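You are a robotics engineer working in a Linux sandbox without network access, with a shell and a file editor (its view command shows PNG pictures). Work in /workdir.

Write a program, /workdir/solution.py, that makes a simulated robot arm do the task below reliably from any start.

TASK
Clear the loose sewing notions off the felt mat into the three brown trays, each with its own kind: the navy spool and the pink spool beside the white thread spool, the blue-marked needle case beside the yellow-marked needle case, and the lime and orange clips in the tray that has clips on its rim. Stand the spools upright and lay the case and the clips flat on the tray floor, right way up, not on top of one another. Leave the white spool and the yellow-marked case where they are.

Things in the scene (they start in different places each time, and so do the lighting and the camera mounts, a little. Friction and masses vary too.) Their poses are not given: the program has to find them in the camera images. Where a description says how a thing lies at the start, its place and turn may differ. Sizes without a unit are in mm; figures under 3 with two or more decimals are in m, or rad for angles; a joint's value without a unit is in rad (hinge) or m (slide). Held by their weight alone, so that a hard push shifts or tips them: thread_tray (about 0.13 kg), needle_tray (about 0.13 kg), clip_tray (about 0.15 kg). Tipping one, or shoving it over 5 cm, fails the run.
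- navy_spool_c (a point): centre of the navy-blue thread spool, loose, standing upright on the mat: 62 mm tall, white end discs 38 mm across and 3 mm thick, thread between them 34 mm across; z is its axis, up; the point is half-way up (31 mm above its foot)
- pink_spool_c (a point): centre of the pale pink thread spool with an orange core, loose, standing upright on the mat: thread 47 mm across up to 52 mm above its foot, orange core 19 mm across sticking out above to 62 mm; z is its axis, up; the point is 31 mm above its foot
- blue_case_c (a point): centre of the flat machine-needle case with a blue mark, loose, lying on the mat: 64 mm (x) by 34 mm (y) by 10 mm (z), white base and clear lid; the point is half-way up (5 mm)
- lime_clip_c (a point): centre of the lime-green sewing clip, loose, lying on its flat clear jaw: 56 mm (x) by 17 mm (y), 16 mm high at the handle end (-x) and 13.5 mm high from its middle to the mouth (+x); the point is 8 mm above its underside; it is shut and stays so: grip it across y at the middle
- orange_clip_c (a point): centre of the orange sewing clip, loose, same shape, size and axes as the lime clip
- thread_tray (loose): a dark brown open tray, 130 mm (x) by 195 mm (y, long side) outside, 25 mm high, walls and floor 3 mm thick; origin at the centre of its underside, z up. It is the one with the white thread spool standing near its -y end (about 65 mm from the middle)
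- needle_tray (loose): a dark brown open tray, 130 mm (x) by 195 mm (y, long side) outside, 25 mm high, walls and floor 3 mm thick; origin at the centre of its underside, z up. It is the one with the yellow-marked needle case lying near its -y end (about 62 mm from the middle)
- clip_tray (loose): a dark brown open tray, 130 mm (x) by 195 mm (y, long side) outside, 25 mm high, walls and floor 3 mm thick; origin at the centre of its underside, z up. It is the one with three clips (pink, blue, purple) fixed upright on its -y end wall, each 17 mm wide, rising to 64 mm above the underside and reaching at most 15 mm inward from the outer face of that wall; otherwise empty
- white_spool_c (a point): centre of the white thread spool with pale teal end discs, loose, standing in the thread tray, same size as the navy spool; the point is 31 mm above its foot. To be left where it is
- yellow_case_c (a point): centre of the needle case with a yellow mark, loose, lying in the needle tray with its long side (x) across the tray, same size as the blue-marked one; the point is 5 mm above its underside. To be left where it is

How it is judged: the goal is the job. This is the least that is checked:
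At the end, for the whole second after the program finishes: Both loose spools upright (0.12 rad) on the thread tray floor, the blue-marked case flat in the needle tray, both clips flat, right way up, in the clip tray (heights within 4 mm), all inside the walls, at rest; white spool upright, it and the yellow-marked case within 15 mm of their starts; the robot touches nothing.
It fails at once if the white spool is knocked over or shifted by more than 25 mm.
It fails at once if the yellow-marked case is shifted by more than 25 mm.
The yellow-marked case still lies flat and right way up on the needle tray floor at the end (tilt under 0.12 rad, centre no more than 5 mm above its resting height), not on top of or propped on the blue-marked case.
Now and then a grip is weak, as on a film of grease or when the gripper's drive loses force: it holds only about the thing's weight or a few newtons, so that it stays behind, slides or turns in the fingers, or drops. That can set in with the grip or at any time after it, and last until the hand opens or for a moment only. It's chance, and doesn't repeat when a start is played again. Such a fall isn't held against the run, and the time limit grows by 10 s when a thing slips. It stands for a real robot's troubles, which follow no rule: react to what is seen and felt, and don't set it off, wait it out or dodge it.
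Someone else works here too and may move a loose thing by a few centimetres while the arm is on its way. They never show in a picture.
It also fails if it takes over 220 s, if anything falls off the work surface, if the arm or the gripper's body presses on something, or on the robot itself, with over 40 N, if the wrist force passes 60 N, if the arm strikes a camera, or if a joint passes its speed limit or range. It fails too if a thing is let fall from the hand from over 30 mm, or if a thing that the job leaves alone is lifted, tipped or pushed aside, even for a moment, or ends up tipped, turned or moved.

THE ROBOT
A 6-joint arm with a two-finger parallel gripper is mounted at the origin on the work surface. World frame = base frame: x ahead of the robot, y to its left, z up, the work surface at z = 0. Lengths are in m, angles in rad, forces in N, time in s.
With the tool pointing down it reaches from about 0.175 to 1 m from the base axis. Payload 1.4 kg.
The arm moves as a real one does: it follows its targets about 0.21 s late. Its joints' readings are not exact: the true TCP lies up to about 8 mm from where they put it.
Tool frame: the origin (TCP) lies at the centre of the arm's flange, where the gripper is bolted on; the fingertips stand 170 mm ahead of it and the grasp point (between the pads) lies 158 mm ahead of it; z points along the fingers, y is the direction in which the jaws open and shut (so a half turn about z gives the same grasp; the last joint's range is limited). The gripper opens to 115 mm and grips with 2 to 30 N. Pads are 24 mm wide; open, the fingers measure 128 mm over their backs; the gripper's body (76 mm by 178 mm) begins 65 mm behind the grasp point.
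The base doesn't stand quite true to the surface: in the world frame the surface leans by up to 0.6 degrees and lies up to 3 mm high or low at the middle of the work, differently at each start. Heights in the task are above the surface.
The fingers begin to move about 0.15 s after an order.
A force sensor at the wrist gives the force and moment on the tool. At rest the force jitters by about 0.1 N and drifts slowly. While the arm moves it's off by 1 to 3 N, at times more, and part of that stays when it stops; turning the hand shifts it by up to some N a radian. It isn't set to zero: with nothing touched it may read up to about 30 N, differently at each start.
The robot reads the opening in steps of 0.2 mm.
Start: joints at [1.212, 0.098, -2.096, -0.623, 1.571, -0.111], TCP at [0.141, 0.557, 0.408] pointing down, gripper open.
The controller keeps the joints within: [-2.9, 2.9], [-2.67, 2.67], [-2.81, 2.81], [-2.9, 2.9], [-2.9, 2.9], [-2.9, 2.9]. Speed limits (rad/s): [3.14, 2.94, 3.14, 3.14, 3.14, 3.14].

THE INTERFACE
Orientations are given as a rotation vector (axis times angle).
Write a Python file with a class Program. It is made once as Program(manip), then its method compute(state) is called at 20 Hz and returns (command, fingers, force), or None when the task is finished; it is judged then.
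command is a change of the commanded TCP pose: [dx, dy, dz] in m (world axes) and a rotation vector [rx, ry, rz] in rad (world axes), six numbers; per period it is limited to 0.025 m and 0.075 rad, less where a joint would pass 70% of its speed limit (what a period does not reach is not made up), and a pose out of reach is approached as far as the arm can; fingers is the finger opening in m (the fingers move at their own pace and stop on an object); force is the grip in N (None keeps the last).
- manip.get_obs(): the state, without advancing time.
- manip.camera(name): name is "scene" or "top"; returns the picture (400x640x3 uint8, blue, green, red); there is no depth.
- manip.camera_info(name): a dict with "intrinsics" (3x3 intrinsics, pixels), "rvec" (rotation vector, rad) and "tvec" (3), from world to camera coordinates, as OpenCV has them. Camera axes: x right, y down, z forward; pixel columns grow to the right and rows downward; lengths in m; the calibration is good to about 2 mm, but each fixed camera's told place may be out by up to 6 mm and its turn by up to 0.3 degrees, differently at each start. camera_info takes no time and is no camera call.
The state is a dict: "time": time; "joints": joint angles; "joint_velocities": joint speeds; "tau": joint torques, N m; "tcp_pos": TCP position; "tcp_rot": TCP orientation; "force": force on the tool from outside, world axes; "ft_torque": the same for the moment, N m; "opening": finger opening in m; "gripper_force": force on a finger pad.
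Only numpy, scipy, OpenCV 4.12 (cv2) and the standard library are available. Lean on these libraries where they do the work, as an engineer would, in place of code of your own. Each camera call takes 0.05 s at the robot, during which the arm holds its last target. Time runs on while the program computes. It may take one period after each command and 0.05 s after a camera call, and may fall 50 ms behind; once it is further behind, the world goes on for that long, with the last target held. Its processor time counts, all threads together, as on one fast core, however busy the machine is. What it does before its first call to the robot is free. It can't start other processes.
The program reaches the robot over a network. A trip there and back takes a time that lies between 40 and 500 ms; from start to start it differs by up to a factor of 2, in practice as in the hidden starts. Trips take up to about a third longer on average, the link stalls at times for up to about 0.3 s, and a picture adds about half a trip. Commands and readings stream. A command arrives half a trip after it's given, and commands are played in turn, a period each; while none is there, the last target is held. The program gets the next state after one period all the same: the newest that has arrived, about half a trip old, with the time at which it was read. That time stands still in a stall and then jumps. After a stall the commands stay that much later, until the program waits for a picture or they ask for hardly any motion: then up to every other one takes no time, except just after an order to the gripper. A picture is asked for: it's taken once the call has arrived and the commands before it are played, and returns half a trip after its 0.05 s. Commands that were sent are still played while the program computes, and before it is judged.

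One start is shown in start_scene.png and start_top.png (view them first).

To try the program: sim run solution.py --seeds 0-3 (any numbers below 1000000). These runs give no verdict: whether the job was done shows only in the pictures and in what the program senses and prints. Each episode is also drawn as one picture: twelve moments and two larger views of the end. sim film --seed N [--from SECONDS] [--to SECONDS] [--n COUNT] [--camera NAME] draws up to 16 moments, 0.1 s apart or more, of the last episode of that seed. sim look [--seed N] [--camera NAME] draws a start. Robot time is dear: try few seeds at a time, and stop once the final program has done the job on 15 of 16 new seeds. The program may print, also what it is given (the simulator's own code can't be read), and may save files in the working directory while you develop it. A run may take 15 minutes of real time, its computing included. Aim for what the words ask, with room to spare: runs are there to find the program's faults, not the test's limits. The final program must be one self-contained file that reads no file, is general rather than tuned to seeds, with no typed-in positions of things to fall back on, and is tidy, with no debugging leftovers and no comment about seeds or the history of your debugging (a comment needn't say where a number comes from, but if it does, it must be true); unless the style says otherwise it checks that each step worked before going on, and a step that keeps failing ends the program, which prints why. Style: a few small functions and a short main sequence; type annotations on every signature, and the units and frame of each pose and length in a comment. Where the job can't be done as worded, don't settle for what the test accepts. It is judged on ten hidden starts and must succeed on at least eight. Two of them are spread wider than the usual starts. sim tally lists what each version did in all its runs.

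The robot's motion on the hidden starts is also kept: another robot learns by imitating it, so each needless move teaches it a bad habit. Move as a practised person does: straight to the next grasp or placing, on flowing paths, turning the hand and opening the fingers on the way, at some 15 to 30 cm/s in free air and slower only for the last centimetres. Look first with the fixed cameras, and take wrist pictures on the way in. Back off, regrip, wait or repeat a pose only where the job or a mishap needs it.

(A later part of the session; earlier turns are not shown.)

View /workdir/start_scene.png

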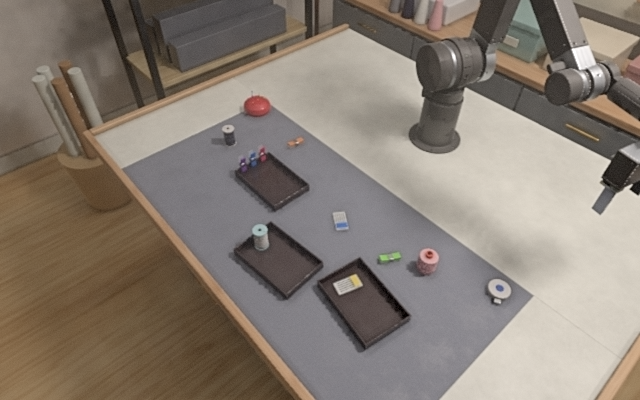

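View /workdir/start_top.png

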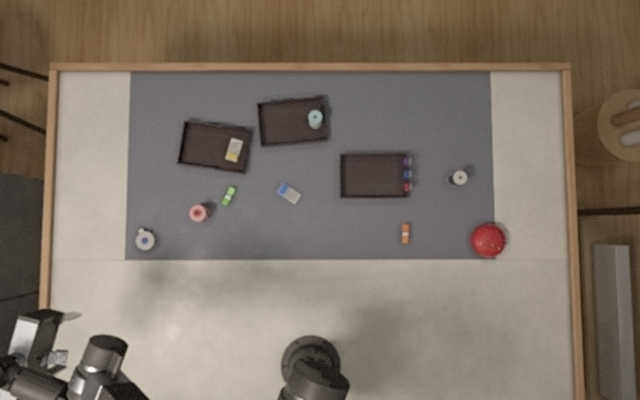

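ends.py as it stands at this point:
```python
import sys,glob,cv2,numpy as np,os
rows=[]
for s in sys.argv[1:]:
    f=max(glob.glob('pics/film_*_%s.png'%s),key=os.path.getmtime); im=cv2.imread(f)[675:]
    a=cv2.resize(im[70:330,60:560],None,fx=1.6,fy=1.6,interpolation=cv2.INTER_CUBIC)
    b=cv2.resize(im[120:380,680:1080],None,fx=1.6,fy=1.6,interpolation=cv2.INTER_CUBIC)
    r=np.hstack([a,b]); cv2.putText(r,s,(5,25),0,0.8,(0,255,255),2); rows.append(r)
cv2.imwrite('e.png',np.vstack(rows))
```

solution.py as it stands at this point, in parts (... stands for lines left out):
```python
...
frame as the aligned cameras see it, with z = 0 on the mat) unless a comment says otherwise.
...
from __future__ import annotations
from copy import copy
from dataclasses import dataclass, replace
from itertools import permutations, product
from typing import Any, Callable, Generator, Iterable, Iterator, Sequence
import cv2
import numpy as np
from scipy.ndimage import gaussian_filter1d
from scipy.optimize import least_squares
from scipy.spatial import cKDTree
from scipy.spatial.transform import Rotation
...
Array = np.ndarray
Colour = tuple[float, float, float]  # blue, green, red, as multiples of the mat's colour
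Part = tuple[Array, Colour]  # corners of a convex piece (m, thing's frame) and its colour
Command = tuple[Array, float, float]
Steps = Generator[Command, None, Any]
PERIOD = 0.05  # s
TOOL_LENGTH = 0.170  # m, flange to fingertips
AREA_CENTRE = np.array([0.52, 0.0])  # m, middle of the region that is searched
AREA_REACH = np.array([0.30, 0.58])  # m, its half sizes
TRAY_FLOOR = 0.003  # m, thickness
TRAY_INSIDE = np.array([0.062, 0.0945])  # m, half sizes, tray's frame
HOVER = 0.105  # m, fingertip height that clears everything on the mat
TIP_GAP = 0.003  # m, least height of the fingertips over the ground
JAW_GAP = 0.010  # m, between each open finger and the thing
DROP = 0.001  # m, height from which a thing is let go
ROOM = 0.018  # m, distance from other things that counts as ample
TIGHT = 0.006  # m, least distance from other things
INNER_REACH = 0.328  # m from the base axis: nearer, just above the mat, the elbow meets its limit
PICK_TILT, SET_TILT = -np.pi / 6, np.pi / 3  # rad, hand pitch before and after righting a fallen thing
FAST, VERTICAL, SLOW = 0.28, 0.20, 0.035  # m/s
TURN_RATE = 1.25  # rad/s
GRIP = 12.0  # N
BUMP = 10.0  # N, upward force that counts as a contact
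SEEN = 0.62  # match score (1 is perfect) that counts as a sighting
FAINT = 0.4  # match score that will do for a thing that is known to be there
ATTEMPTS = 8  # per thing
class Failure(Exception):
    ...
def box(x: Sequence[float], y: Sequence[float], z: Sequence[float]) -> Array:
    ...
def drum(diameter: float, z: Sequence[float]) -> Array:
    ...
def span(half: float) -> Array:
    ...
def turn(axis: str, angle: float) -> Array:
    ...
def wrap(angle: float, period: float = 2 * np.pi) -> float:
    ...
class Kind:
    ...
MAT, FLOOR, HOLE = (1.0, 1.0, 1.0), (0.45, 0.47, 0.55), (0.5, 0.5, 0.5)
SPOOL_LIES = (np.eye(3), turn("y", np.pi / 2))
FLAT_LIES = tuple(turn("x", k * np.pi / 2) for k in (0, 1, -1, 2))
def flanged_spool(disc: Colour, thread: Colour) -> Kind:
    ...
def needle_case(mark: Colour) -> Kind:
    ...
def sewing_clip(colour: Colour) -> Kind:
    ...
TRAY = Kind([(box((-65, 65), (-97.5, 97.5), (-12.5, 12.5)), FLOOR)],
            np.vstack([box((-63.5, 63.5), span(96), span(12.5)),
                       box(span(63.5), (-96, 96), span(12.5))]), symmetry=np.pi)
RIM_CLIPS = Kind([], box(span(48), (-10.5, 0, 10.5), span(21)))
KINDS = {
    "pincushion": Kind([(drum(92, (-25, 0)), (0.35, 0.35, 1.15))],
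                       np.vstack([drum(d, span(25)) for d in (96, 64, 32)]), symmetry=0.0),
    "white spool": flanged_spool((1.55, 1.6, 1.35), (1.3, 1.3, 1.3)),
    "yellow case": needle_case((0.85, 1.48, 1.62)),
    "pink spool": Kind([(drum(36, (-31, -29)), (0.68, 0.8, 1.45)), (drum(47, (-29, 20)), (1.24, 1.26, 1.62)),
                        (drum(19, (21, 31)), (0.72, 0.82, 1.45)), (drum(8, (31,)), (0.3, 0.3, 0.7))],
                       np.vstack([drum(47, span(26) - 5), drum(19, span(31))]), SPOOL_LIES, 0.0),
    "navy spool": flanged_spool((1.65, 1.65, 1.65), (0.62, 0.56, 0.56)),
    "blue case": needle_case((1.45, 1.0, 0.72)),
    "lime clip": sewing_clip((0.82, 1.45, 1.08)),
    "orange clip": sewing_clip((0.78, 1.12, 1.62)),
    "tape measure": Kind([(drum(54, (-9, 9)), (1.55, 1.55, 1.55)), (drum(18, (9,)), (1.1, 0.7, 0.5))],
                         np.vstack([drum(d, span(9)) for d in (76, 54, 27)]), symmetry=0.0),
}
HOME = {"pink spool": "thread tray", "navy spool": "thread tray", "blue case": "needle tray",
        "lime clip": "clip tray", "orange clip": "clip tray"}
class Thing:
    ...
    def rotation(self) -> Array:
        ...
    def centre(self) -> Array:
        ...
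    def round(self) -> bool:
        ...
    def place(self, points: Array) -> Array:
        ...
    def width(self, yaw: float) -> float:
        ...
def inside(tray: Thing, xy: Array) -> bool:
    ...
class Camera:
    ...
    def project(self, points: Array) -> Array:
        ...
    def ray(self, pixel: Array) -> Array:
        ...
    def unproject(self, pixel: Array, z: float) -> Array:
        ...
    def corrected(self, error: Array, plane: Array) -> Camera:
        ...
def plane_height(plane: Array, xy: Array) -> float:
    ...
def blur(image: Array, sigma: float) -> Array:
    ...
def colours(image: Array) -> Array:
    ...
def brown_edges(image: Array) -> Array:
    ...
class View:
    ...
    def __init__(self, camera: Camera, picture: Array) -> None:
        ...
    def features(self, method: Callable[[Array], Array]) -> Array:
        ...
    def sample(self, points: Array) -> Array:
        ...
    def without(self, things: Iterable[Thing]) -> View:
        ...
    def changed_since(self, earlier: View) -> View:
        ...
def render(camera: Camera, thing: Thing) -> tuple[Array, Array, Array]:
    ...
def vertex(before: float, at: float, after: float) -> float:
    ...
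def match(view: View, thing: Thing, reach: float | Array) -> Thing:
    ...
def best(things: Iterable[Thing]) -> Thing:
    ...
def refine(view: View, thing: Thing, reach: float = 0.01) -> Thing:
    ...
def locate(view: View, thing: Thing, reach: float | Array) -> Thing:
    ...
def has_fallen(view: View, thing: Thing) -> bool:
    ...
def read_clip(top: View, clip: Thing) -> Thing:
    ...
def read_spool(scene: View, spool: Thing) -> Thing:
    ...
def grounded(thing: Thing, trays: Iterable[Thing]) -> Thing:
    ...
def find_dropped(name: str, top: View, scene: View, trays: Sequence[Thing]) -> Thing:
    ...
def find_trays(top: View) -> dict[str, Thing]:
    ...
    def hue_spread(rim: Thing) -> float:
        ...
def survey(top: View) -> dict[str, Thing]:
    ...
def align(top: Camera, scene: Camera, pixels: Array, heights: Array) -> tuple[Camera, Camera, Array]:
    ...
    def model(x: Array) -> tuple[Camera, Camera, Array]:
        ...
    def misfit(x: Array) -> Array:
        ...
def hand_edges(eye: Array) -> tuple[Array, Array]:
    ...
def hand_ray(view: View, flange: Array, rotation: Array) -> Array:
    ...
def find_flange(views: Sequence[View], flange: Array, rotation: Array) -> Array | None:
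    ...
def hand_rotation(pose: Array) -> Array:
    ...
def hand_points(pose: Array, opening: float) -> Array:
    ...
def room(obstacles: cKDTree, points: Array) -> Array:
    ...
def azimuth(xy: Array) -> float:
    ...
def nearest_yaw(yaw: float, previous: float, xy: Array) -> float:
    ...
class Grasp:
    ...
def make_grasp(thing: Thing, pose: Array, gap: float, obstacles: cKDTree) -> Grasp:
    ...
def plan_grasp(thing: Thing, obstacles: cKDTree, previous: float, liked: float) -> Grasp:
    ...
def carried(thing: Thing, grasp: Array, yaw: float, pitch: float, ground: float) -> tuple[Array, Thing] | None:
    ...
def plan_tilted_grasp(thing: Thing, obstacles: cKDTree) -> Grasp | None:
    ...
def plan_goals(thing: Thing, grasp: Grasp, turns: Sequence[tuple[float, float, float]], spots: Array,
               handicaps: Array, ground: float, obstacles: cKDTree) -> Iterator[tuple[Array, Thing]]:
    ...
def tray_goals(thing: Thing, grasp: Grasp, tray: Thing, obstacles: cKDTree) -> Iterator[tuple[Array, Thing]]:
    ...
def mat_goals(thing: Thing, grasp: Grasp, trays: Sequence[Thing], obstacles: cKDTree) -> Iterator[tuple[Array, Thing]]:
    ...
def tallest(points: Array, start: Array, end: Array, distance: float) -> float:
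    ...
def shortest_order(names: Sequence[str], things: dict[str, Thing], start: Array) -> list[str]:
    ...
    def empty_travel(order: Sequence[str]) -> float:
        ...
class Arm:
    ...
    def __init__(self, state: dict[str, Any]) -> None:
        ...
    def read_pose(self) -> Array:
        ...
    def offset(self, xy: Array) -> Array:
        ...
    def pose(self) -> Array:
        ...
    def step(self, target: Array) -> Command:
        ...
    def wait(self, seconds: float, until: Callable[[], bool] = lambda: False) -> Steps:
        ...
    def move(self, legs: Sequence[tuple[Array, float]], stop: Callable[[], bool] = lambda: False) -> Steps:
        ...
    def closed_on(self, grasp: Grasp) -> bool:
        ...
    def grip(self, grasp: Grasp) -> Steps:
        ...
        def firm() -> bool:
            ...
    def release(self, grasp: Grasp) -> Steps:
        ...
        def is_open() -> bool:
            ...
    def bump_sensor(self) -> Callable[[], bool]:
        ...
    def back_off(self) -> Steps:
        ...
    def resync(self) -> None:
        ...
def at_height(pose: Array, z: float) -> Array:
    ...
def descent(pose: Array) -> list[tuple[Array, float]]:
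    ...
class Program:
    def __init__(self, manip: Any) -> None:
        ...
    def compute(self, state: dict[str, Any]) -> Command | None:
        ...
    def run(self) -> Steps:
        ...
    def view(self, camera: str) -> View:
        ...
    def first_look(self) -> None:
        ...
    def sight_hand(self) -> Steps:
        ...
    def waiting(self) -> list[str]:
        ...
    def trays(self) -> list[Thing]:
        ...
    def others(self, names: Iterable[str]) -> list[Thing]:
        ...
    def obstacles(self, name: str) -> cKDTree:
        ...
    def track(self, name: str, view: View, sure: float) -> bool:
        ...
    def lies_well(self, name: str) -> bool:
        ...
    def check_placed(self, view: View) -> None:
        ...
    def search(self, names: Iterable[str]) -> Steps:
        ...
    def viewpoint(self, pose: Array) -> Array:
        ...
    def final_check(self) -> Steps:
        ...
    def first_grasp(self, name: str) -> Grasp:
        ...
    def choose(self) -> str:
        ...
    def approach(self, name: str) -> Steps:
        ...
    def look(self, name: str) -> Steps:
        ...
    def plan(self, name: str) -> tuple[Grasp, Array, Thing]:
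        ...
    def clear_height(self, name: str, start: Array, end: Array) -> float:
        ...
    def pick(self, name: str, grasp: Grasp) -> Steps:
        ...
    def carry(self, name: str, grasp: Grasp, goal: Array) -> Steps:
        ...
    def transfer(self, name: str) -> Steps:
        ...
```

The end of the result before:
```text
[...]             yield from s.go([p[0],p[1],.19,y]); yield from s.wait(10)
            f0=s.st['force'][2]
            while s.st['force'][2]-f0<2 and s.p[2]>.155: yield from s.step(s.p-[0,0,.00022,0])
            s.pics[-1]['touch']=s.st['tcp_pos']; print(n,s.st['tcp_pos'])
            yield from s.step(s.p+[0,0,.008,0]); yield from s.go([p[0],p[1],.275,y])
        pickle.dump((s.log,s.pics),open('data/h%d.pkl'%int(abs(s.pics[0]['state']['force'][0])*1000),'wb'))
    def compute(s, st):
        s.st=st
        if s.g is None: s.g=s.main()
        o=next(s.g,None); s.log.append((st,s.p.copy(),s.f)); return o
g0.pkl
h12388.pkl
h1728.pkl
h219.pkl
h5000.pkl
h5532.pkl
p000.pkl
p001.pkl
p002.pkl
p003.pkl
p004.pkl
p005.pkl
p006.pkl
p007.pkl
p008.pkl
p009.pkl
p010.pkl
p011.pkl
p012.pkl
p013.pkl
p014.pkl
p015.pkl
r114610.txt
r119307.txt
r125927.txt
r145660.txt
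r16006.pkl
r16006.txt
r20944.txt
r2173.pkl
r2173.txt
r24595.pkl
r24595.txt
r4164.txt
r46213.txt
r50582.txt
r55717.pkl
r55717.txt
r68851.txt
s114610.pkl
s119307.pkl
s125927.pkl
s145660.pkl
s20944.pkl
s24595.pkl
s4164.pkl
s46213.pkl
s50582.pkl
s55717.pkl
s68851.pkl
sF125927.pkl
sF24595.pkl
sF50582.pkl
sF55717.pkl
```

```bash
cd /workdir && cat ld.py; cat > an.py <<'E'
import numpy as np,sys,glob,re
from ld import load
from scipy.spatial.transform import Rotation as R
for id in sys.argv[1:]:
    try: L,P=load(id)
    except Exception as e: print(id,e); continue
    txt=open('data/r%s.txt'%id).read()
    print('==',id,re.search(r'\} (\[.*\])',txt).group(1),re.findall(r'hand (\[.*?\])',txt))
    t=np.array([l[0]['time'] for l in L]); fz=np.array([l[0]['force'][2] for l in L]); gf=np.array([l[0]['gripper_force'] for l in L])
    pose=np.array([l[1] for l in L]); tz=np.array([l[0]['tcp_pos'][2]-.17+l[1][2]-l[4][2] for l in L]); o=np.array([l[2] for l in L])
    for i in np.nonzero((o[1:]>0)&(o[:-1]==0))[0]:
        if pose[i,2]>.03 or pose[i,4]: continue
        j=np.nonzero((o[1:i]==0)&(o[:i-1]>0))[0][-1]
        g=j+np.argmax(gf[j:]>8); pz=tz[g:g+4].min()
        k=i+np.argmax(gf[i:]<5)
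        f=fz[i-3:k+8]-np.median(fz[i-10:i-4]); c=np.argmax(f>3.5) if f.max()>3.5 else None
        print('pick',pose[j,:2].round(2),'r %.2f z %.1f f %.1f'%(np.hypot(*pose[j,:2]),pz*1e3,(fz[j:g]-np.median(fz[j-8:j-2])).max()),' place',pose[i,:2].round(2),'r %.2f'%np.hypot(*pose[i,:2]),'fmax %.1f'%f.max(),'err',('= %.1f'%((tz[i-3+c]-pz-.003)*1e3) if c is not None else '< %.1f'%((tz[k-1]-pz-.003)*1e3)))
E
python3 an.py $(ls data/s[0-9]*.pkl | sed 's/[^0-9]//g')
```

```bash
cd /workdir && grep -l "touch" t*.py; cat t14.py | head -60
```

```text
import pickle
def load(i):
    L,P=[],[]
    with open(f'data/s{i}.pkl','rb') as f:
        while True:
            try: r=pickle.load(f)
            except Exception: return L,P
            (L if r[0]=='log' else P).append(r[1:])
== 114610 [-0.0016  0.0003  0.0007] ['[ 1.3  3.  -4.3]', '[ 3.5  3.4 -3.2]']
pick [0.44 0.27] r 0.51 z 17.3 f -0.1  place [0.7  0.15] r 0.72 fmax 7.9 err = 4.8
pick [0.57 0.41] r 0.70 z 4.2 f 0.3  place [0.54 0.12] r 0.55 fmax -0.2 err < 1.1
pick [ 0.39 -0.22] r 0.44 z 4.2 f 0.3  place [ 0.64 -0.26] r 0.69 fmax 9.4 err = 4.7
pick [ 0.47 -0.3 ] r 0.56 z 4.2 f -0.1  place [ 0.64 -0.22] r 0.68 fmax 6.8 err = 2.2
pick [ 0.51 -0.13] r 0.53 z 17.2 f 0.1  place [0.7  0.21] r 0.73 fmax 1.3 err < 1.6
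== 119307 [-0.      0.0112 -0.0074] ['[-3.3 -5.  -5.5]', '[-4.  -6.8 -8.4]']
pick [ 0.59 -0.04] r 0.59 z 4.5 f -0.4  place [ 0.7  -0.09] r 0.71 fmax 0.1 err < 1.6
== 125927 [ 0.0014 -0.0022 -0.0004] ['[-3.2  2.1 -7.9]', '[-3.8  4.  -7.4]']
== 145660 [-0.0002  0.0116 -0.0025] ['[-4.4  0.2 -8. ]', '[-5.5 -0.6 -9.4]']
pick [0.56 0.16] r 0.58 z 4.3 f -0.1  place [0.62 0.24] r 0.67 fmax 0.3 err < 1.3
pick [ 0.53 -0.31] r 0.62 z 7.0 f 0.1  place [ 0.59 -0.18] r 0.62 fmax 0.6 err < -4.6
pick [ 0.59 -0.18] r 0.62 z 17.1 f 0.2  place [ 0.52 -0.35] r 0.63 fmax 0.5 err < 1.6
pick [0.6  0.06] r 0.60 z 4.1 f -0.3  place [0.7  0.02] r 0.70 fmax 0.8 err < 1.3
pick [ 0.36 -0.25] r 0.44 z 17.3 f -0.1  place [ 0.53 -0.29] r 0.60 fmax 0.6 err < 1.3
pick [ 0.49 -0.18] r 0.52 z 4.2 f 0.7  place [0.62 0.29] r 0.69 fmax 0.3 err < 1.3
== 20944 [-0.      0.0011  0.0014] ['[-5.4  4.4 -9.7]', '[-2.4  3.8 -7.3]']
pick [0.41 0.21] r 0.46 z 4.2 f 0.4  place [ 0.67 -0.07] r 0.68 fmax 3.2 err < 1.7
pick [ 0.56 -0.02] r 0.56 z 4.2 f 0.4  place [0.68 0.12] r 0.69 fmax 6.5 err = 2.2
pick [ 0.55 -0.1 ] r 0.56 z 17.2 f 1.3  place [ 0.56 -0.3 ] r 0.63 fmax 0.9 err < 1.5
pick [ 0.56 -0.15] r 0.58 z 4.0 f 0.2  place [ 0.54 -0.14] r 0.56 fmax 0.3 err < -1.5
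pick [ 0.54 -0.14] r 0.56 z 17.1 f -0.1  place [ 0.57 -0.24] r 0.62 fmax 0.6 err < 1.7
== 24595 [0.0004 0.0036 0.0068] ['[-1.1 -1.1 -5.1]', '[-2.1 -0.2 -3.5]']
pick [ 0.4  -0.17] r 0.44 z 4.6 f -0.2  place [ 0.62 -0.2 ] r 0.65 fmax 0.9 err < 1.3
pick [ 0.45 -0.35] r 0.57 z 17.5 f -0.5  place [0.55 0.29] r 0.62 fmax 0.2 err < 3.0
pick [0.4  0.24] r 0.47 z 4.6 f 0.5  place [ 0.65 -0.  ] r 0.65 fmax 1.6 err < 1.7
pick [ 0.41 -0.09] r 0.42 z 4.6 f -0.6  place [0.66 0.05] r 0.66 fmax -0.2 err < 14.1
pick [0.42 0.03] r 0.43 z 17.7 f -0.2  place [0.55 0.34] r 0.65 fmax 2.1 err < 1.7
== 4164 [0.0005 0.0052 0.0067] ['[-2.9  0.9 -5.3]', '[-2.2  2.6 -3.5]', '[-1.9  2.4 -3.9]']
pick [0.54 0.39] r 0.67 z 4.2 f 0.8  place [0.66 0.13] r 0.68 fmax 0.8 err < 1.5
pick [0.45 0.2 ] r 0.50 z 4.2 f -0.0  place [ 0.69 -0.1 ] r 0.70 fmax 0.4 err < 1.4
pick [ 0.57 -0.11] r 0.58 z 4.2 f -0.3  place [0.67 0.19] r 0.69 fmax -0.6 err < 1.6
pick [ 0.56 -0.  ] r 0.56 z 17.2 f 0.1  place [ 0.59 -0.33] r 0.68 fmax 1.2 err < 1.6
pick [ 0.4  -0.37] r 0.55 z 17.1 f -1.0  place [ 0.6  -0.27] r 0.66 fmax 0.4 err < 1.5
== 46213 [-0.      0.002  -0.0028] ['[-5.9  1.4 -4.7]', '[-5.2  1.9 -5.2]', '[-6.   1.3 -6.8]']
pick [0.45 0.28] r 0.53 z 4.5 f 0.1  place [ 0.67 -0.04] r 0.67 fmax 0.2 err < 1.7
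pick [0.67 0.06] r 0.67 z 7.7 f 0.5  place [0.56 0.06] r 0.56 fmax 0.4 err < -4.8
pick [0.52 0.05] r 0.53 z 4.6 f 0.1  place [0.68 0.01] r 0.68 fmax -0.0 err < 1.4
pick [ 0.57 -0.16] r 0.60 z 4.7 f -0.1  place [ 0.54 -0.14] r 0.56 fmax -0.8 err < -1.8
pick [ 0.52 -0.1 ] r 0.53 z 4.6 f 0.7  place [ 0.61 -0.29] r 0.68 fmax 0.3 err < 1.3
pick [0.53 0.06] r 0.54 z 17.4 f -0.1  place [0.62 0.25] r 0.67 fmax -0.3 err < 1.6
pick [0.41 0.11] r 0.43 z 17.7 f 0.2  place [0.62 0.31] r 0.69 fmax 3.6 err = 1.1
== 50582 [-0.0004  0.0155 -0.0012] ['[-2.2 -0.9 -7.9]', '[-1.2  0.1 -4.7]', '[-1.1  0.3 -5.3]']
pick [ 0.49 -0.37] r 0.62 z 17.0 f 0.4  place [0.67 0.06] r 0.67 fmax -0.3 err < 1.5
pick [ 0.55 -0.08] r 0.56 z 17.5 f 0.9  place [0.67 0.11] r 0.68 fmax 0.8 err < 1.6
pick [0.39 0.25] r 0.46 z 4.2 f -0.7  place [0.63 0.33] r 0.71 fmax 1.4 err < 1.8
pick [0.47 0.39] r 0.61 z 4.2 f -0.3  place [ 0.65 -0.29] r 0.71 fmax 0.0 err < 1.4
pick [ 0.52 -0.26] r 0.58 z 4.2 f 0.3  place [ 0.65 -0.24] r 0.69 fmax 1.1 err < 1.3
== 55717 [0.0013 0.002  0.0078] ['[-1.9  2.  -4.1]', '[-3.3 -1.3 -5.6]', '[-3.1  0.7 -5. ]']
Traceback (most recent call last):
  File "/workdir/an.py", line 17, in <module>
    print('pick',pose[j,:2].round(2),'r %.2f z %.1f f %.1f'%(np.hypot(*pose[j,:2]),pz*1e3,(fz[j:g]-np.median(fz[j-8:j-2])).max()),' place',pose[i,:2].round(2),'r %.2f'%np.hypot(*pose[i,:2]),'fmax %.1f'%f.max(),'err',('= %.1f'%((tz[i-3+c]-pz-.003)*1e3) if c is not None else '< %.1f'%((tz[k-1]-pz-.003)*1e3)))
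                                                                                          ~~~~~~~~~~~~~~~~~~~~~~~~~~~~~~~~~~~~^^
ValueError: zero-size array to reduction operation maximum which has no identity
```

```text
t15.py
t5.py
t7.py
from solution import *
from ld import load
from fall import ITEMS
import time
np.set_printoptions(precision=3,suppress=True,linewidth=200)
for i,t0,n,l,xy in ITEMS:
    L,P=load('F'+i); pp=[p for p in P if t0-1.2<=p[0]<=t0+.06][-2:]
    T={k:Thing(KINDS.get(k,TRAY),*v) for k,v in pp[0][6].items()}; T0={k:Thing(KINDS.get(k,TRAY),*v) for k,v in P[2][6].items()}
    V=[View(Camera(p[3],p[4]),p[2]).without([t for k,t in T.items() if k in KINDS and k!=n]) for p in pp]
    bg=View(V[0].camera,P[0][2]).without(T0[k] for k in HOME); t=time.process_time()
    try: f=find_dropped(n,V[0].changed_since(bg),V[1],[t for k,t in T.items() if 'tray' in k])
    except Failure as e: print(e); continue
    print(i,t0,n,l,'->',f.lie,'%.2f'%f.score,((f.xy-xy)*1000).round(),'up.dot %.2f'%(f.rotation[:,2]@T[n].rotation[:,2]),'scene %.2f'%match(V[1],f,.07).score,((match(V[1],f,.07).xy-f.xy)*1000).round(),'%.1fs'%(time.process_time()-t))
```

```bash
cd /workdir && sed -i 's/^DROP = 0.001  # m/DROP = 0.0025  # m/' solution.py && grep -n "^DROP" solution.py && md5sum solution.py && sim run solution.py --seeds 200-203 | tee v2.txt && python3 ends.py 200 201 202 203
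```

View /workdir/e.png

```text
42:DROP = 0.0025  # m, height from which a thing is let go
bd2065613ead5191e3d4ec896c0f9e19  solution.py
seed 200: ran (45.75 s, 1.87 s of it while the program computed)
  peaks (forces smoothed over 0.04 s; joint_speed as a share of its limit): {'wrist_N': 7.42, 'joint_speed': 0.28}
  printed:
    All five things are in their trays.
seed 201: ran (44.87 s, 1.12 s of it while the program computed)
  peaks (forces smoothed over 0.04 s; joint_speed as a share of its limit): {'wrist_N': 6.73, 'joint_speed': 0.48}
  printed:
    All five things are in their trays.
seed 202: ran (47.97 s, 1.79 s of it while the program computed)
  peaks (forces smoothed over 0.04 s; joint_speed as a share of its limit): {'wrist_N': 6.3, 'joint_speed': 0.46}
  printed:
    All five things are in their trays.
seed 203: ran (44.64 s, 2.1 s of it while the program computed)
  peaks (forces smoothed over 0.04 s; joint_speed as a share of its limit): {'wrist_N': 6.61, 'joint_speed': 0.45}; upsets: ['navy_spool was moved 23 mm at 12.1 s']
  printed:
    All five things are in their trays.
seed 200 drawn, picture: /workdir/pics/film_56_200.png
seed 201 drawn, picture: /workdir/pics/film_56_201.png
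seed 202 drawn, picture: /workdir/pics/film_56_202.png
seed 203 drawn, picture: /workdir/pics/film_56_203.png
4 run
```

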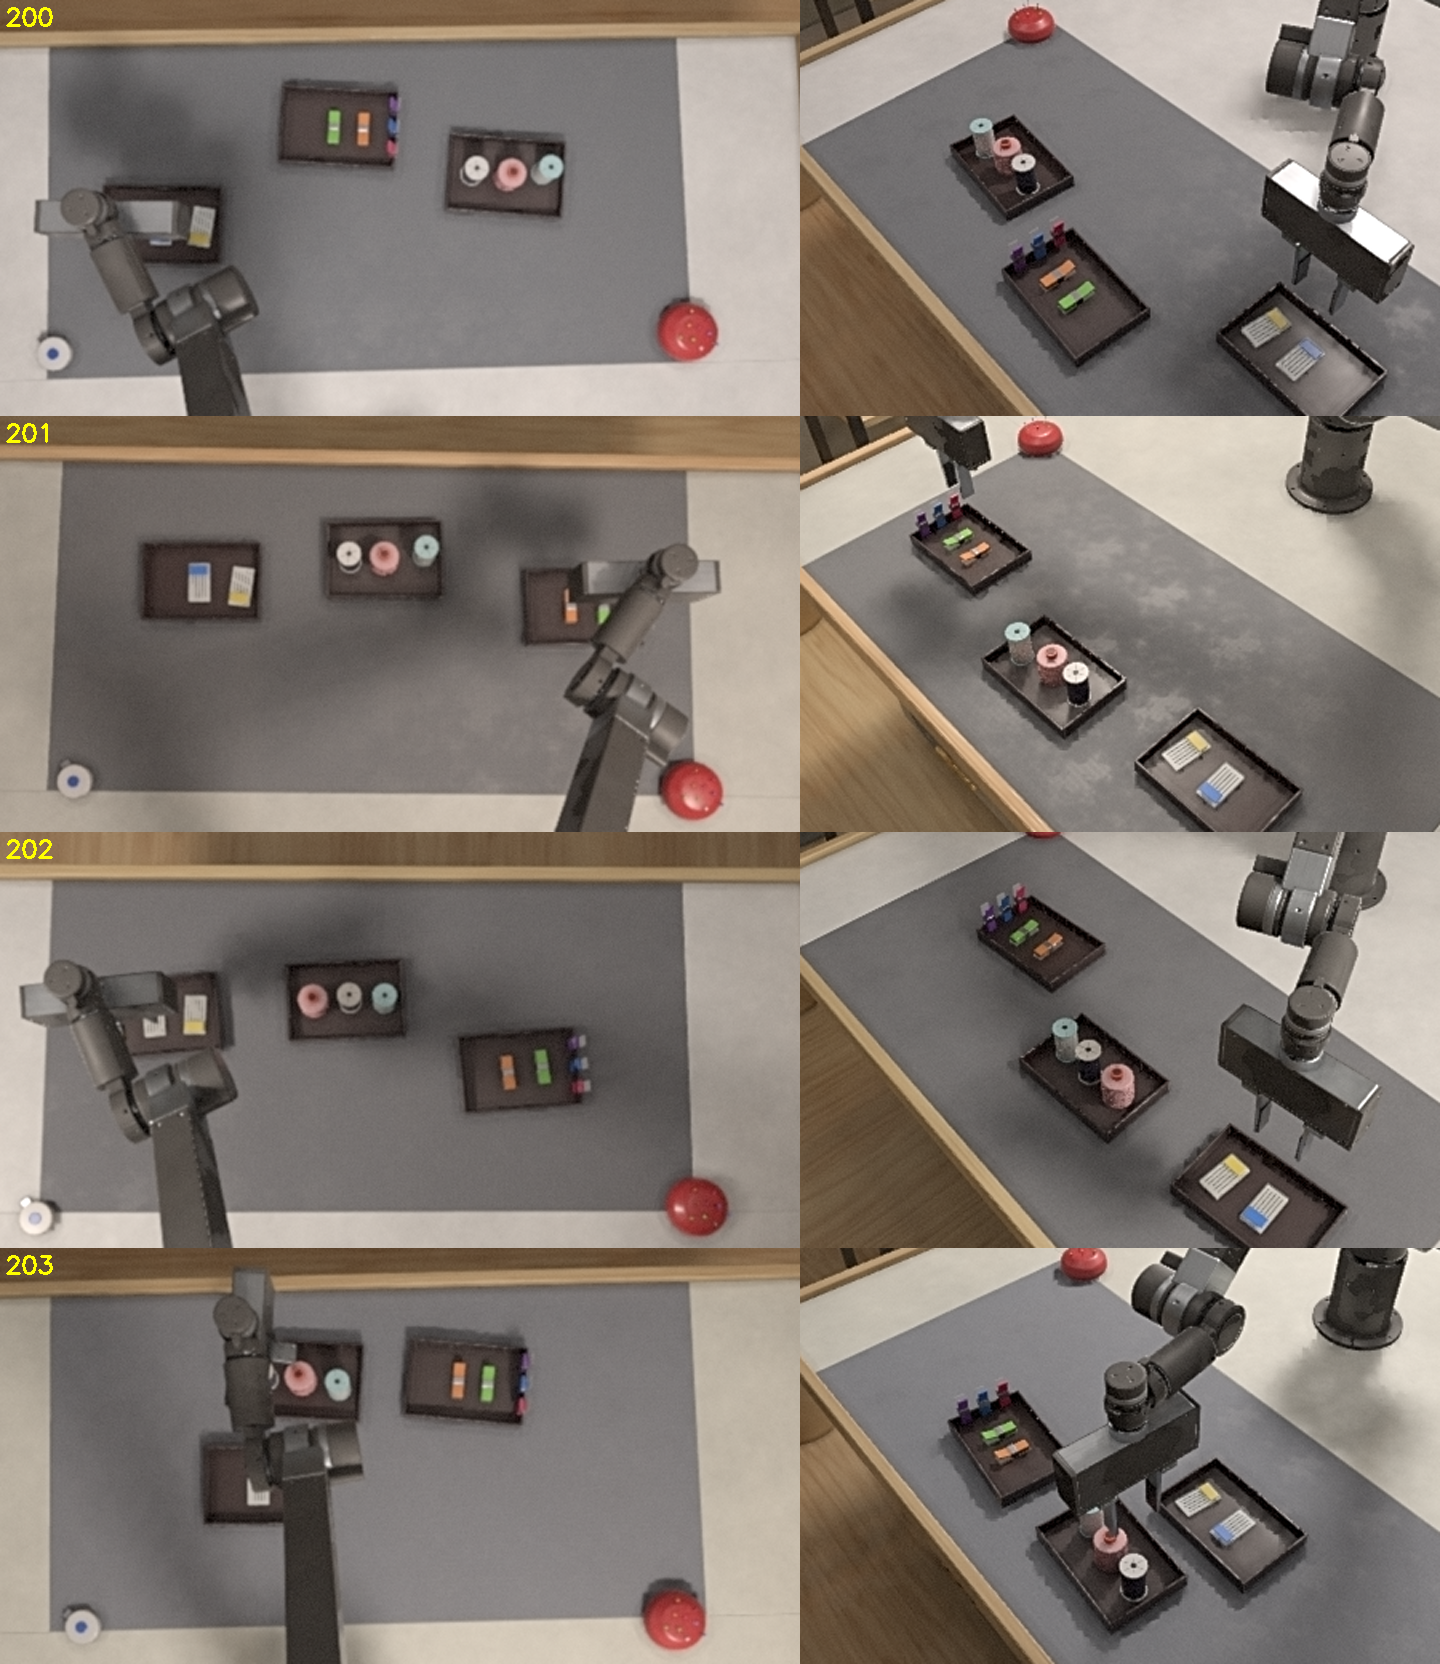

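```bash
cd /workdir && sim run solution.py --seeds 204-207 | tee -a v2.txt && python3 ends.py 204 205 206 207
```

View /workdir/e.png

```text
seed 204: ran (46.68 s, 1.88 s of it while the program computed)
  peaks (forces smoothed over 0.04 s; joint_speed as a share of its limit): {'wrist_N': 6.75, 'joint_speed': 0.46}
  printed:
    All five things are in their trays.
seed 205: ran (47.75 s, 1.96 s of it while the program computed)
  peaks (forces smoothed over 0.04 s; joint_speed as a share of its limit): {'wrist_N': 6.83, 'joint_speed': 0.49}; upsets: ['navy_spool was moved 21 mm at 13.0 s']
  printed:
    All five things are in their trays.
seed 206: ran (47.48 s, 2.04 s of it while the program computed)
  peaks (forces smoothed over 0.04 s; joint_speed as a share of its limit): {'wrist_N': 7.09, 'joint_speed': 0.35}; upsets: ['navy_spool was moved 22 mm at 9.4 s']
  printed:
    The blue case slipped out of the fingers.
    All five things are in their trays.
seed 207: ran (42.91 s, 2.12 s of it while the program computed)
  peaks (forces smoothed over 0.04 s; joint_speed as a share of its limit): {'wrist_N': 6.34, 'joint_speed': 0.5}; upsets: ['navy_spool was moved 16 mm at 11.7 s']
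  printed:
    All five things are in their trays.
seed 204 drawn, picture: /workdir/pics/film_60_204.png
seed 205 drawn, picture: /workdir/pics/film_60_205.png
seed 206 drawn, picture: /workdir/pics/film_60_206.png
seed 207 drawn, picture: /workdir/pics/film_60_207.png
4 run
```

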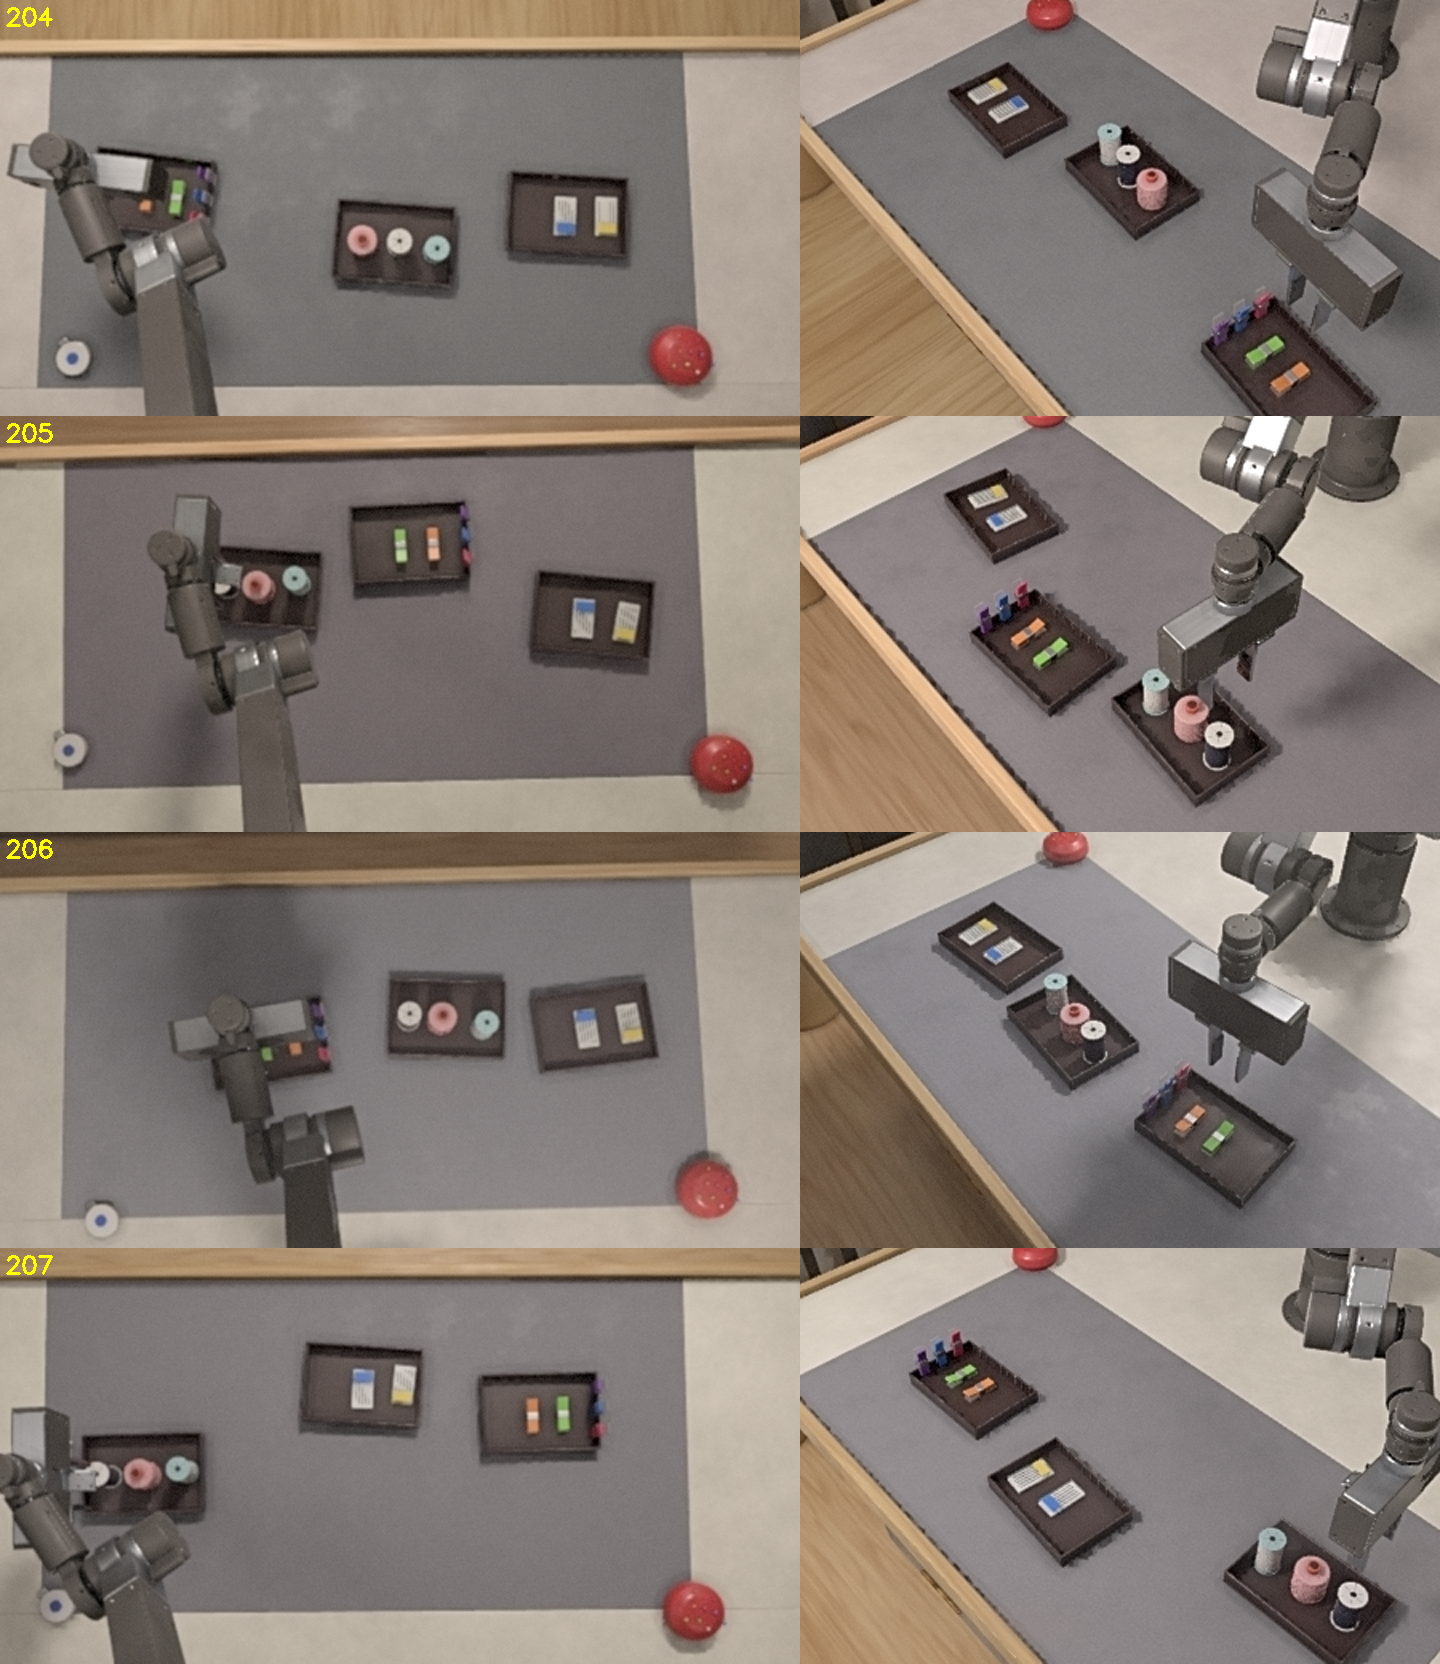

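```bash
cd /workdir && sim run solution.py --seeds 208-211 | tee -a v2.txt && python3 ends.py 208 209 210 211
```

View /workdir/e.png

```text
seed 208: ran (44.43 s, 2.21 s of it while the program computed)
  peaks (forces smoothed over 0.04 s; joint_speed as a share of its limit): {'wrist_N': 6.47, 'joint_speed': 0.48}
  printed:
    All five things are in their trays.
seed 209: ran (44.4 s, 2.01 s of it while the program computed)
  peaks (forces smoothed over 0.04 s; joint_speed as a share of its limit): {'wrist_N': 6.69, 'joint_speed': 0.35}
  printed:
    All five things are in their trays.
seed 210: ran (45.03 s, 2.04 s of it while the program computed)
  peaks (forces smoothed over 0.04 s; joint_speed as a share of its limit): {'wrist_N': 6.56, 'joint_speed': 0.38}; upsets: ['navy_spool was moved 23 mm at 3.9 s']
  printed:
    All five things are in their trays.
seed 211: ran (45.26 s, 2.52 s of it while the program computed)
  peaks (forces smoothed over 0.04 s; joint_speed as a share of its limit): {'wrist_N': 6.63, 'joint_speed': 0.48}; upsets: ['navy_spool was moved 22 mm at 18.5 s']
  printed:
    All five things are in their trays.
seed 208 drawn, picture: /workdir/pics/film_64_208.png
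seed 209 drawn, picture: /workdir/pics/film_64_209.png
seed 210 drawn, picture: /workdir/pics/film_64_210.png
seed 211 drawn, picture: /workdir/pics/film_64_211.png
4 run
```

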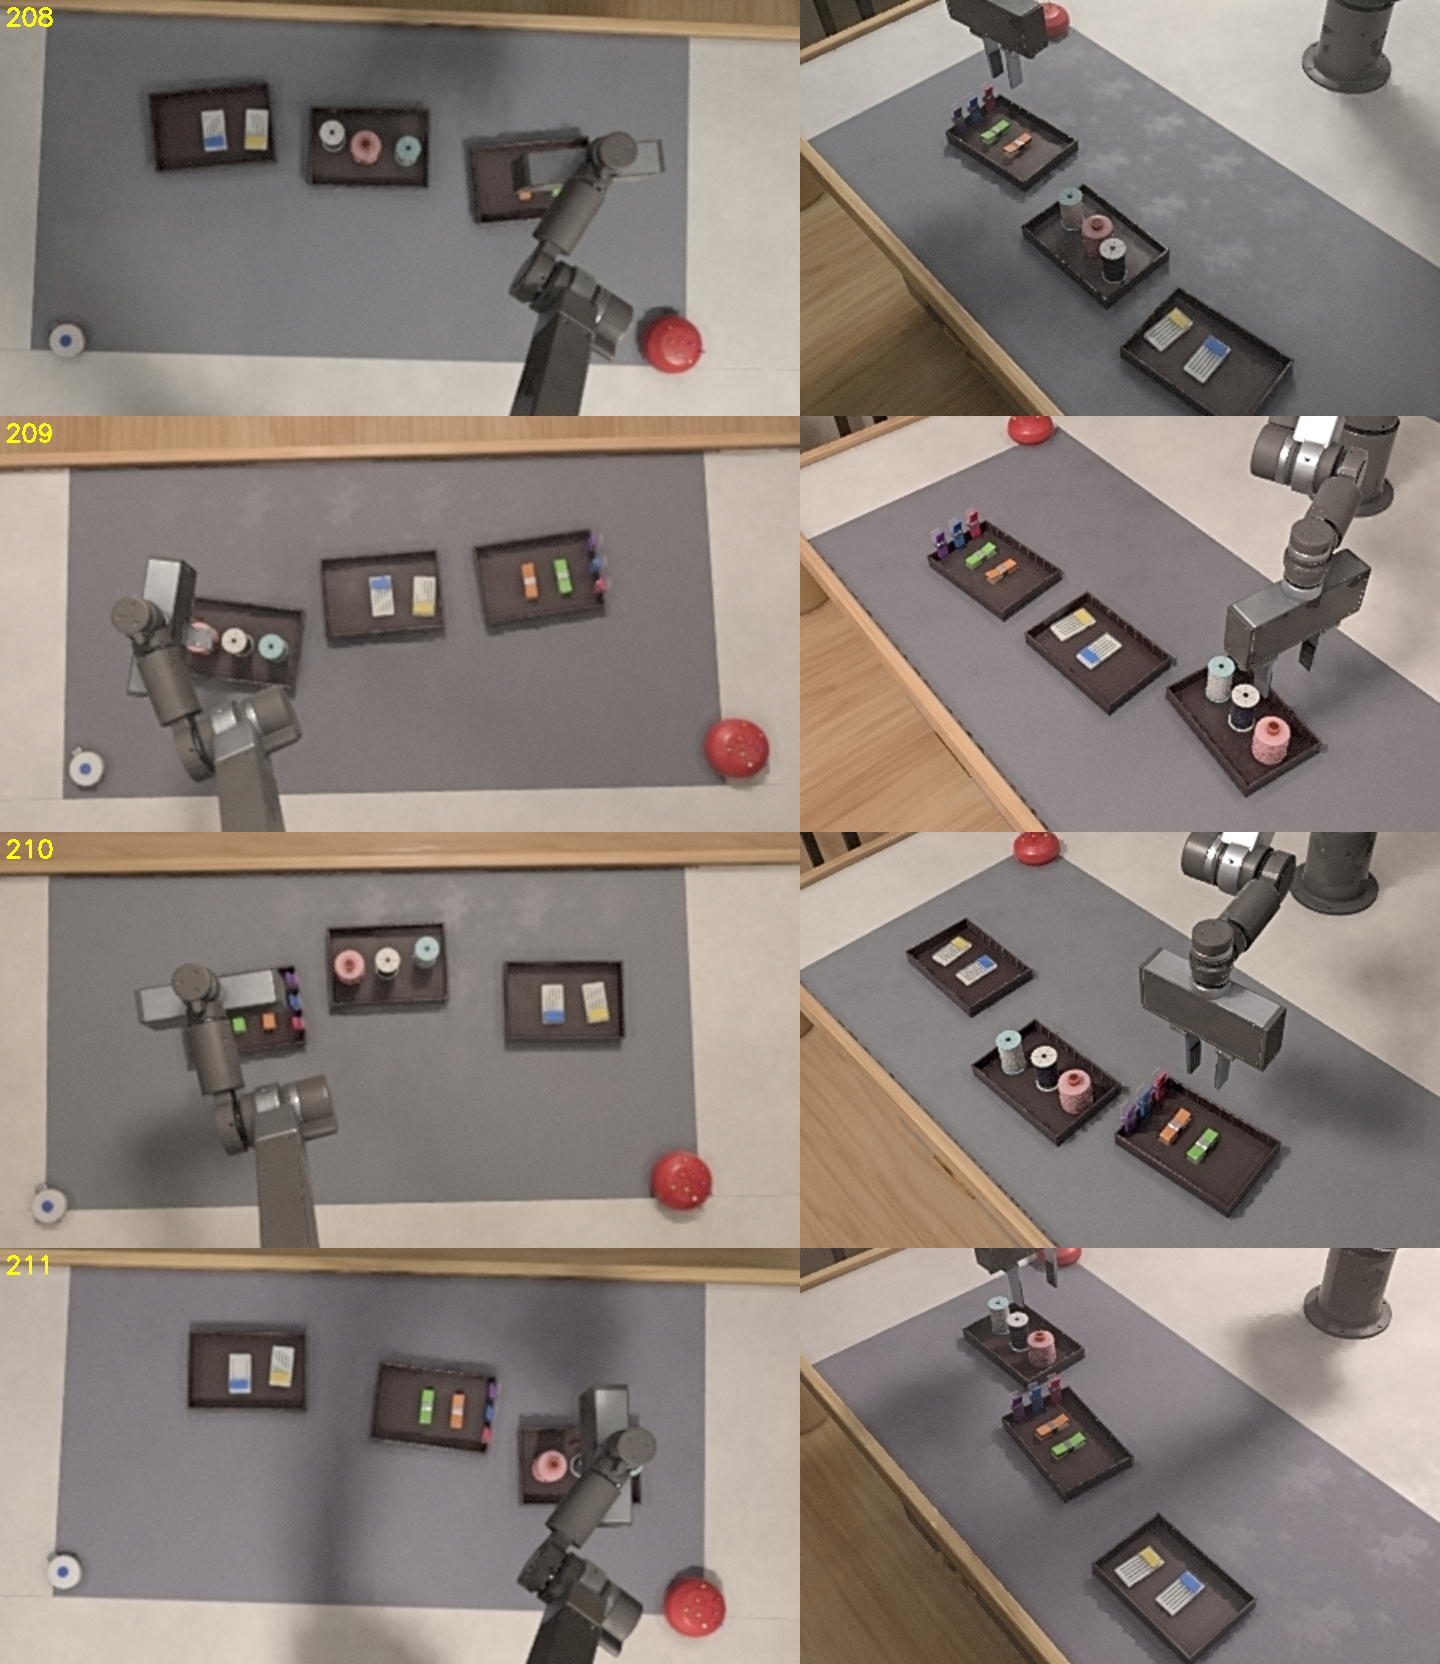

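```bash
cd /workdir && sim run solution.py --seeds 212-215 | tee -a v2.txt && python3 ends.py 212 213 214 215; sim tally | tail -4; md5sum solution.py
```

View /workdir/e.png

```text
seed 212: ran (42.5 s, 1.96 s of it while the program computed)
  peaks (forces smoothed over 0.04 s; joint_speed as a share of its limit): {'wrist_N': 7.02, 'joint_speed': 0.47}
  printed:
    All five things are in their trays.
seed 213: ran (44.97 s, 2.06 s of it while the program computed)
  peaks (forces smoothed over 0.04 s; joint_speed as a share of its limit): {'wrist_N': 7.37, 'joint_speed': 0.44}
  printed:
    All five things are in their trays.
seed 214: ran (43.98 s, 2.09 s of it while the program computed)
  peaks (forces smoothed over 0.04 s; joint_speed as a share of its limit): {'wrist_N': 9.12, 'joint_speed': 0.48}; upsets: ['navy_spool was moved 24 mm at 9.7 s']
  printed:
    All five things are in their trays.
seed 215: ran (47.13 s, 2.06 s of it while the program computed)
  peaks (forces smoothed over 0.04 s; joint_speed as a share of its limit): {'wrist_N': 6.83, 'joint_speed': 0.51}; upsets: ['navy_spool was moved 25 mm at 9.9 s']
  printed:
    All five things are in their trays.
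seed 212 drawn, picture: /workdir/pics/film_68_212.png
seed 213 drawn, picture: /workdir/pics/film_68_213.png
seed 214 drawn, picture: /workdir/pics/film_68_214.png
seed 215 drawn, picture: /workdir/pics/film_68_215.png
4 run
version 13, dbg.py: 4 runs, on seeds 21-24; peak wrist force 32 N, highest fall 72 mm, largest shift of a thing to be left alone 0 mm
version 14, solution.py: 4 runs, on seeds 100-103; peak wrist force 26 N, highest fall 1 mm, largest shift of a thing to be left alone 0 mm
version 15, dbg.py: 1 runs, on seeds 101; peak wrist force 10 N, highest fall 0 mm, largest shift of a thing to be left alone 0 mm
version 16, solution.py as it stands: 16 runs, on seeds 200-215; peak wrist force 9 N, highest fall 2 mm, largest shift of a thing to be left alone 0 mm
bd2065613ead5191e3d4ec896c0f9e19  solution.py
```

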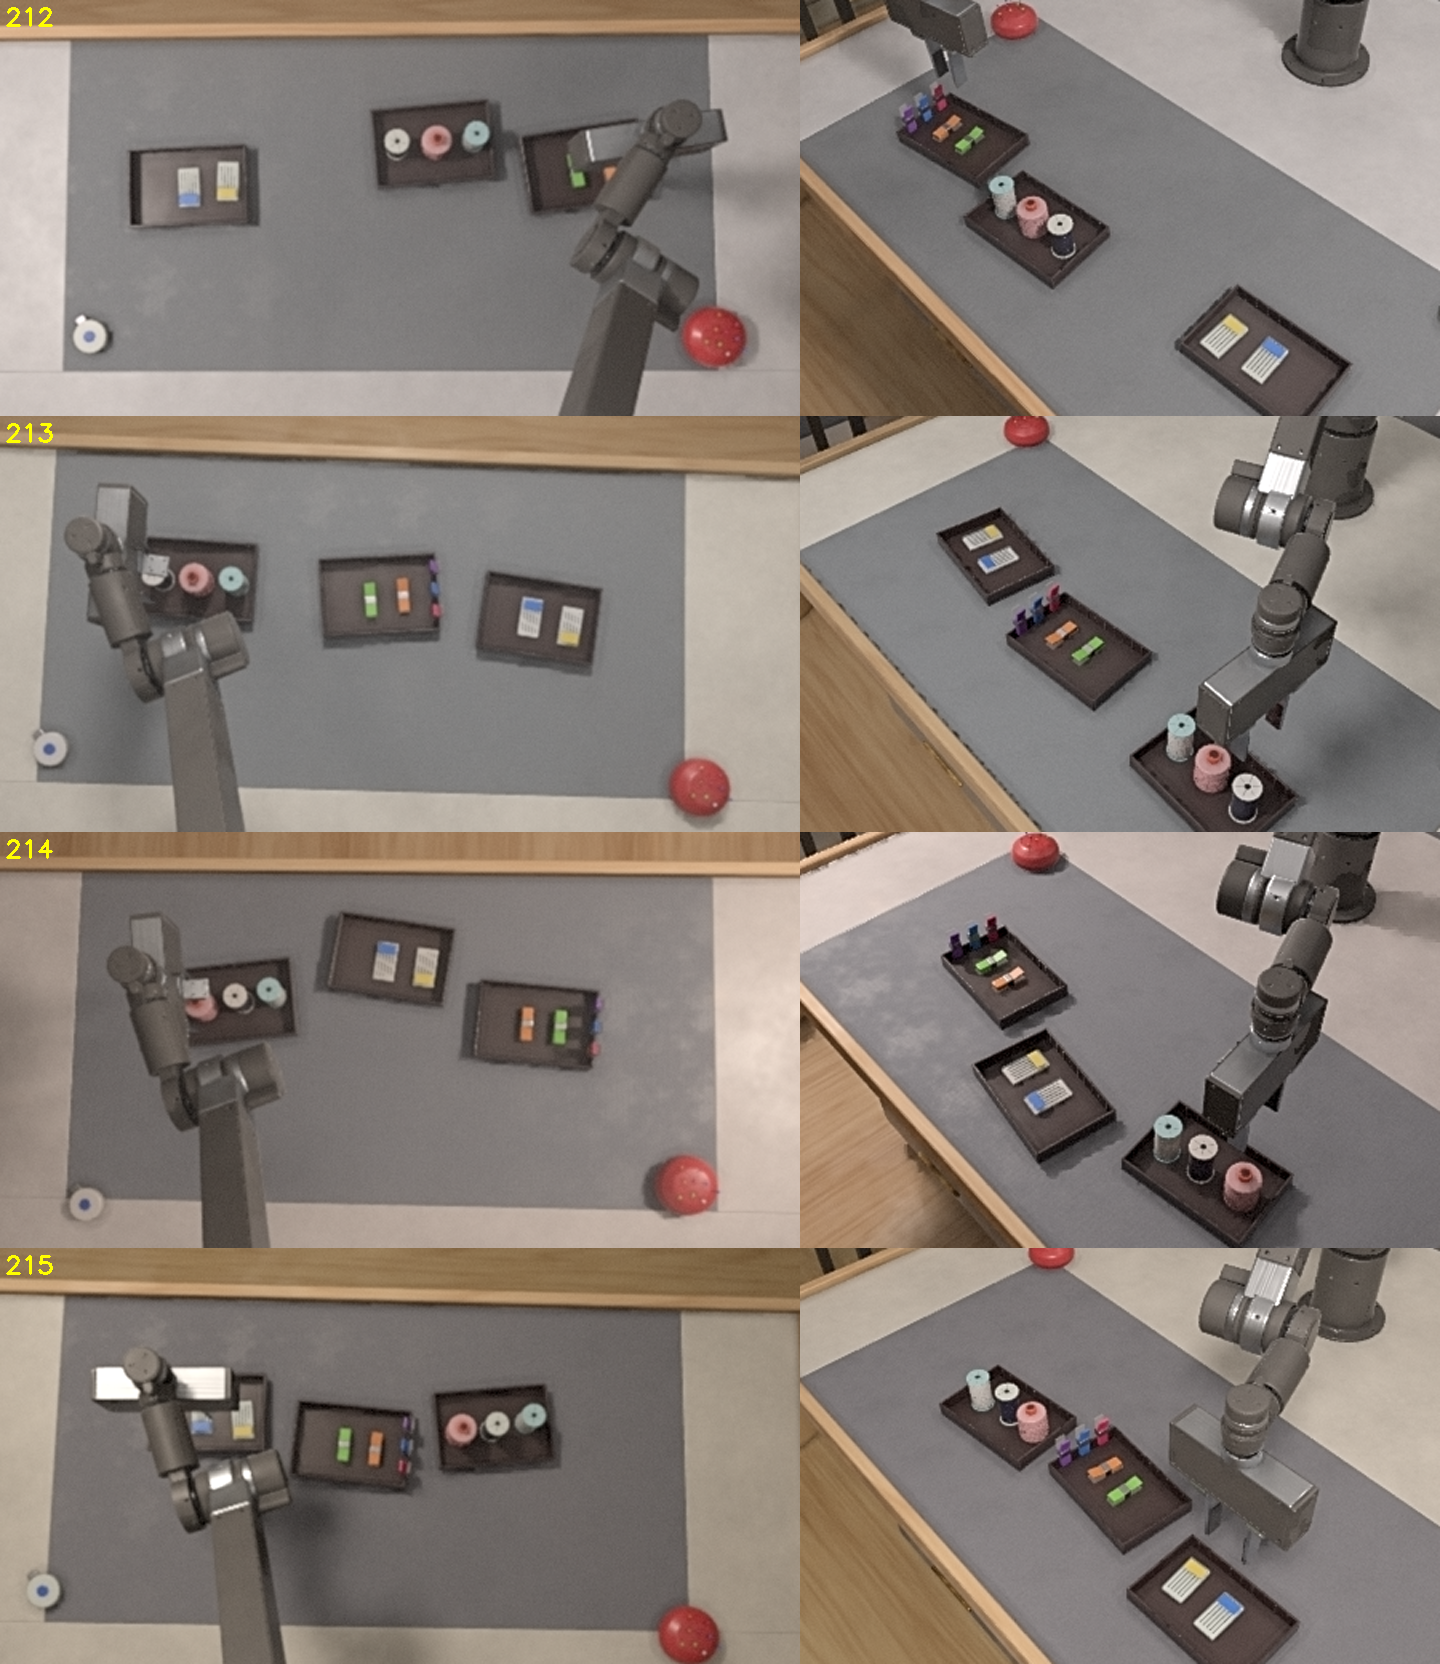

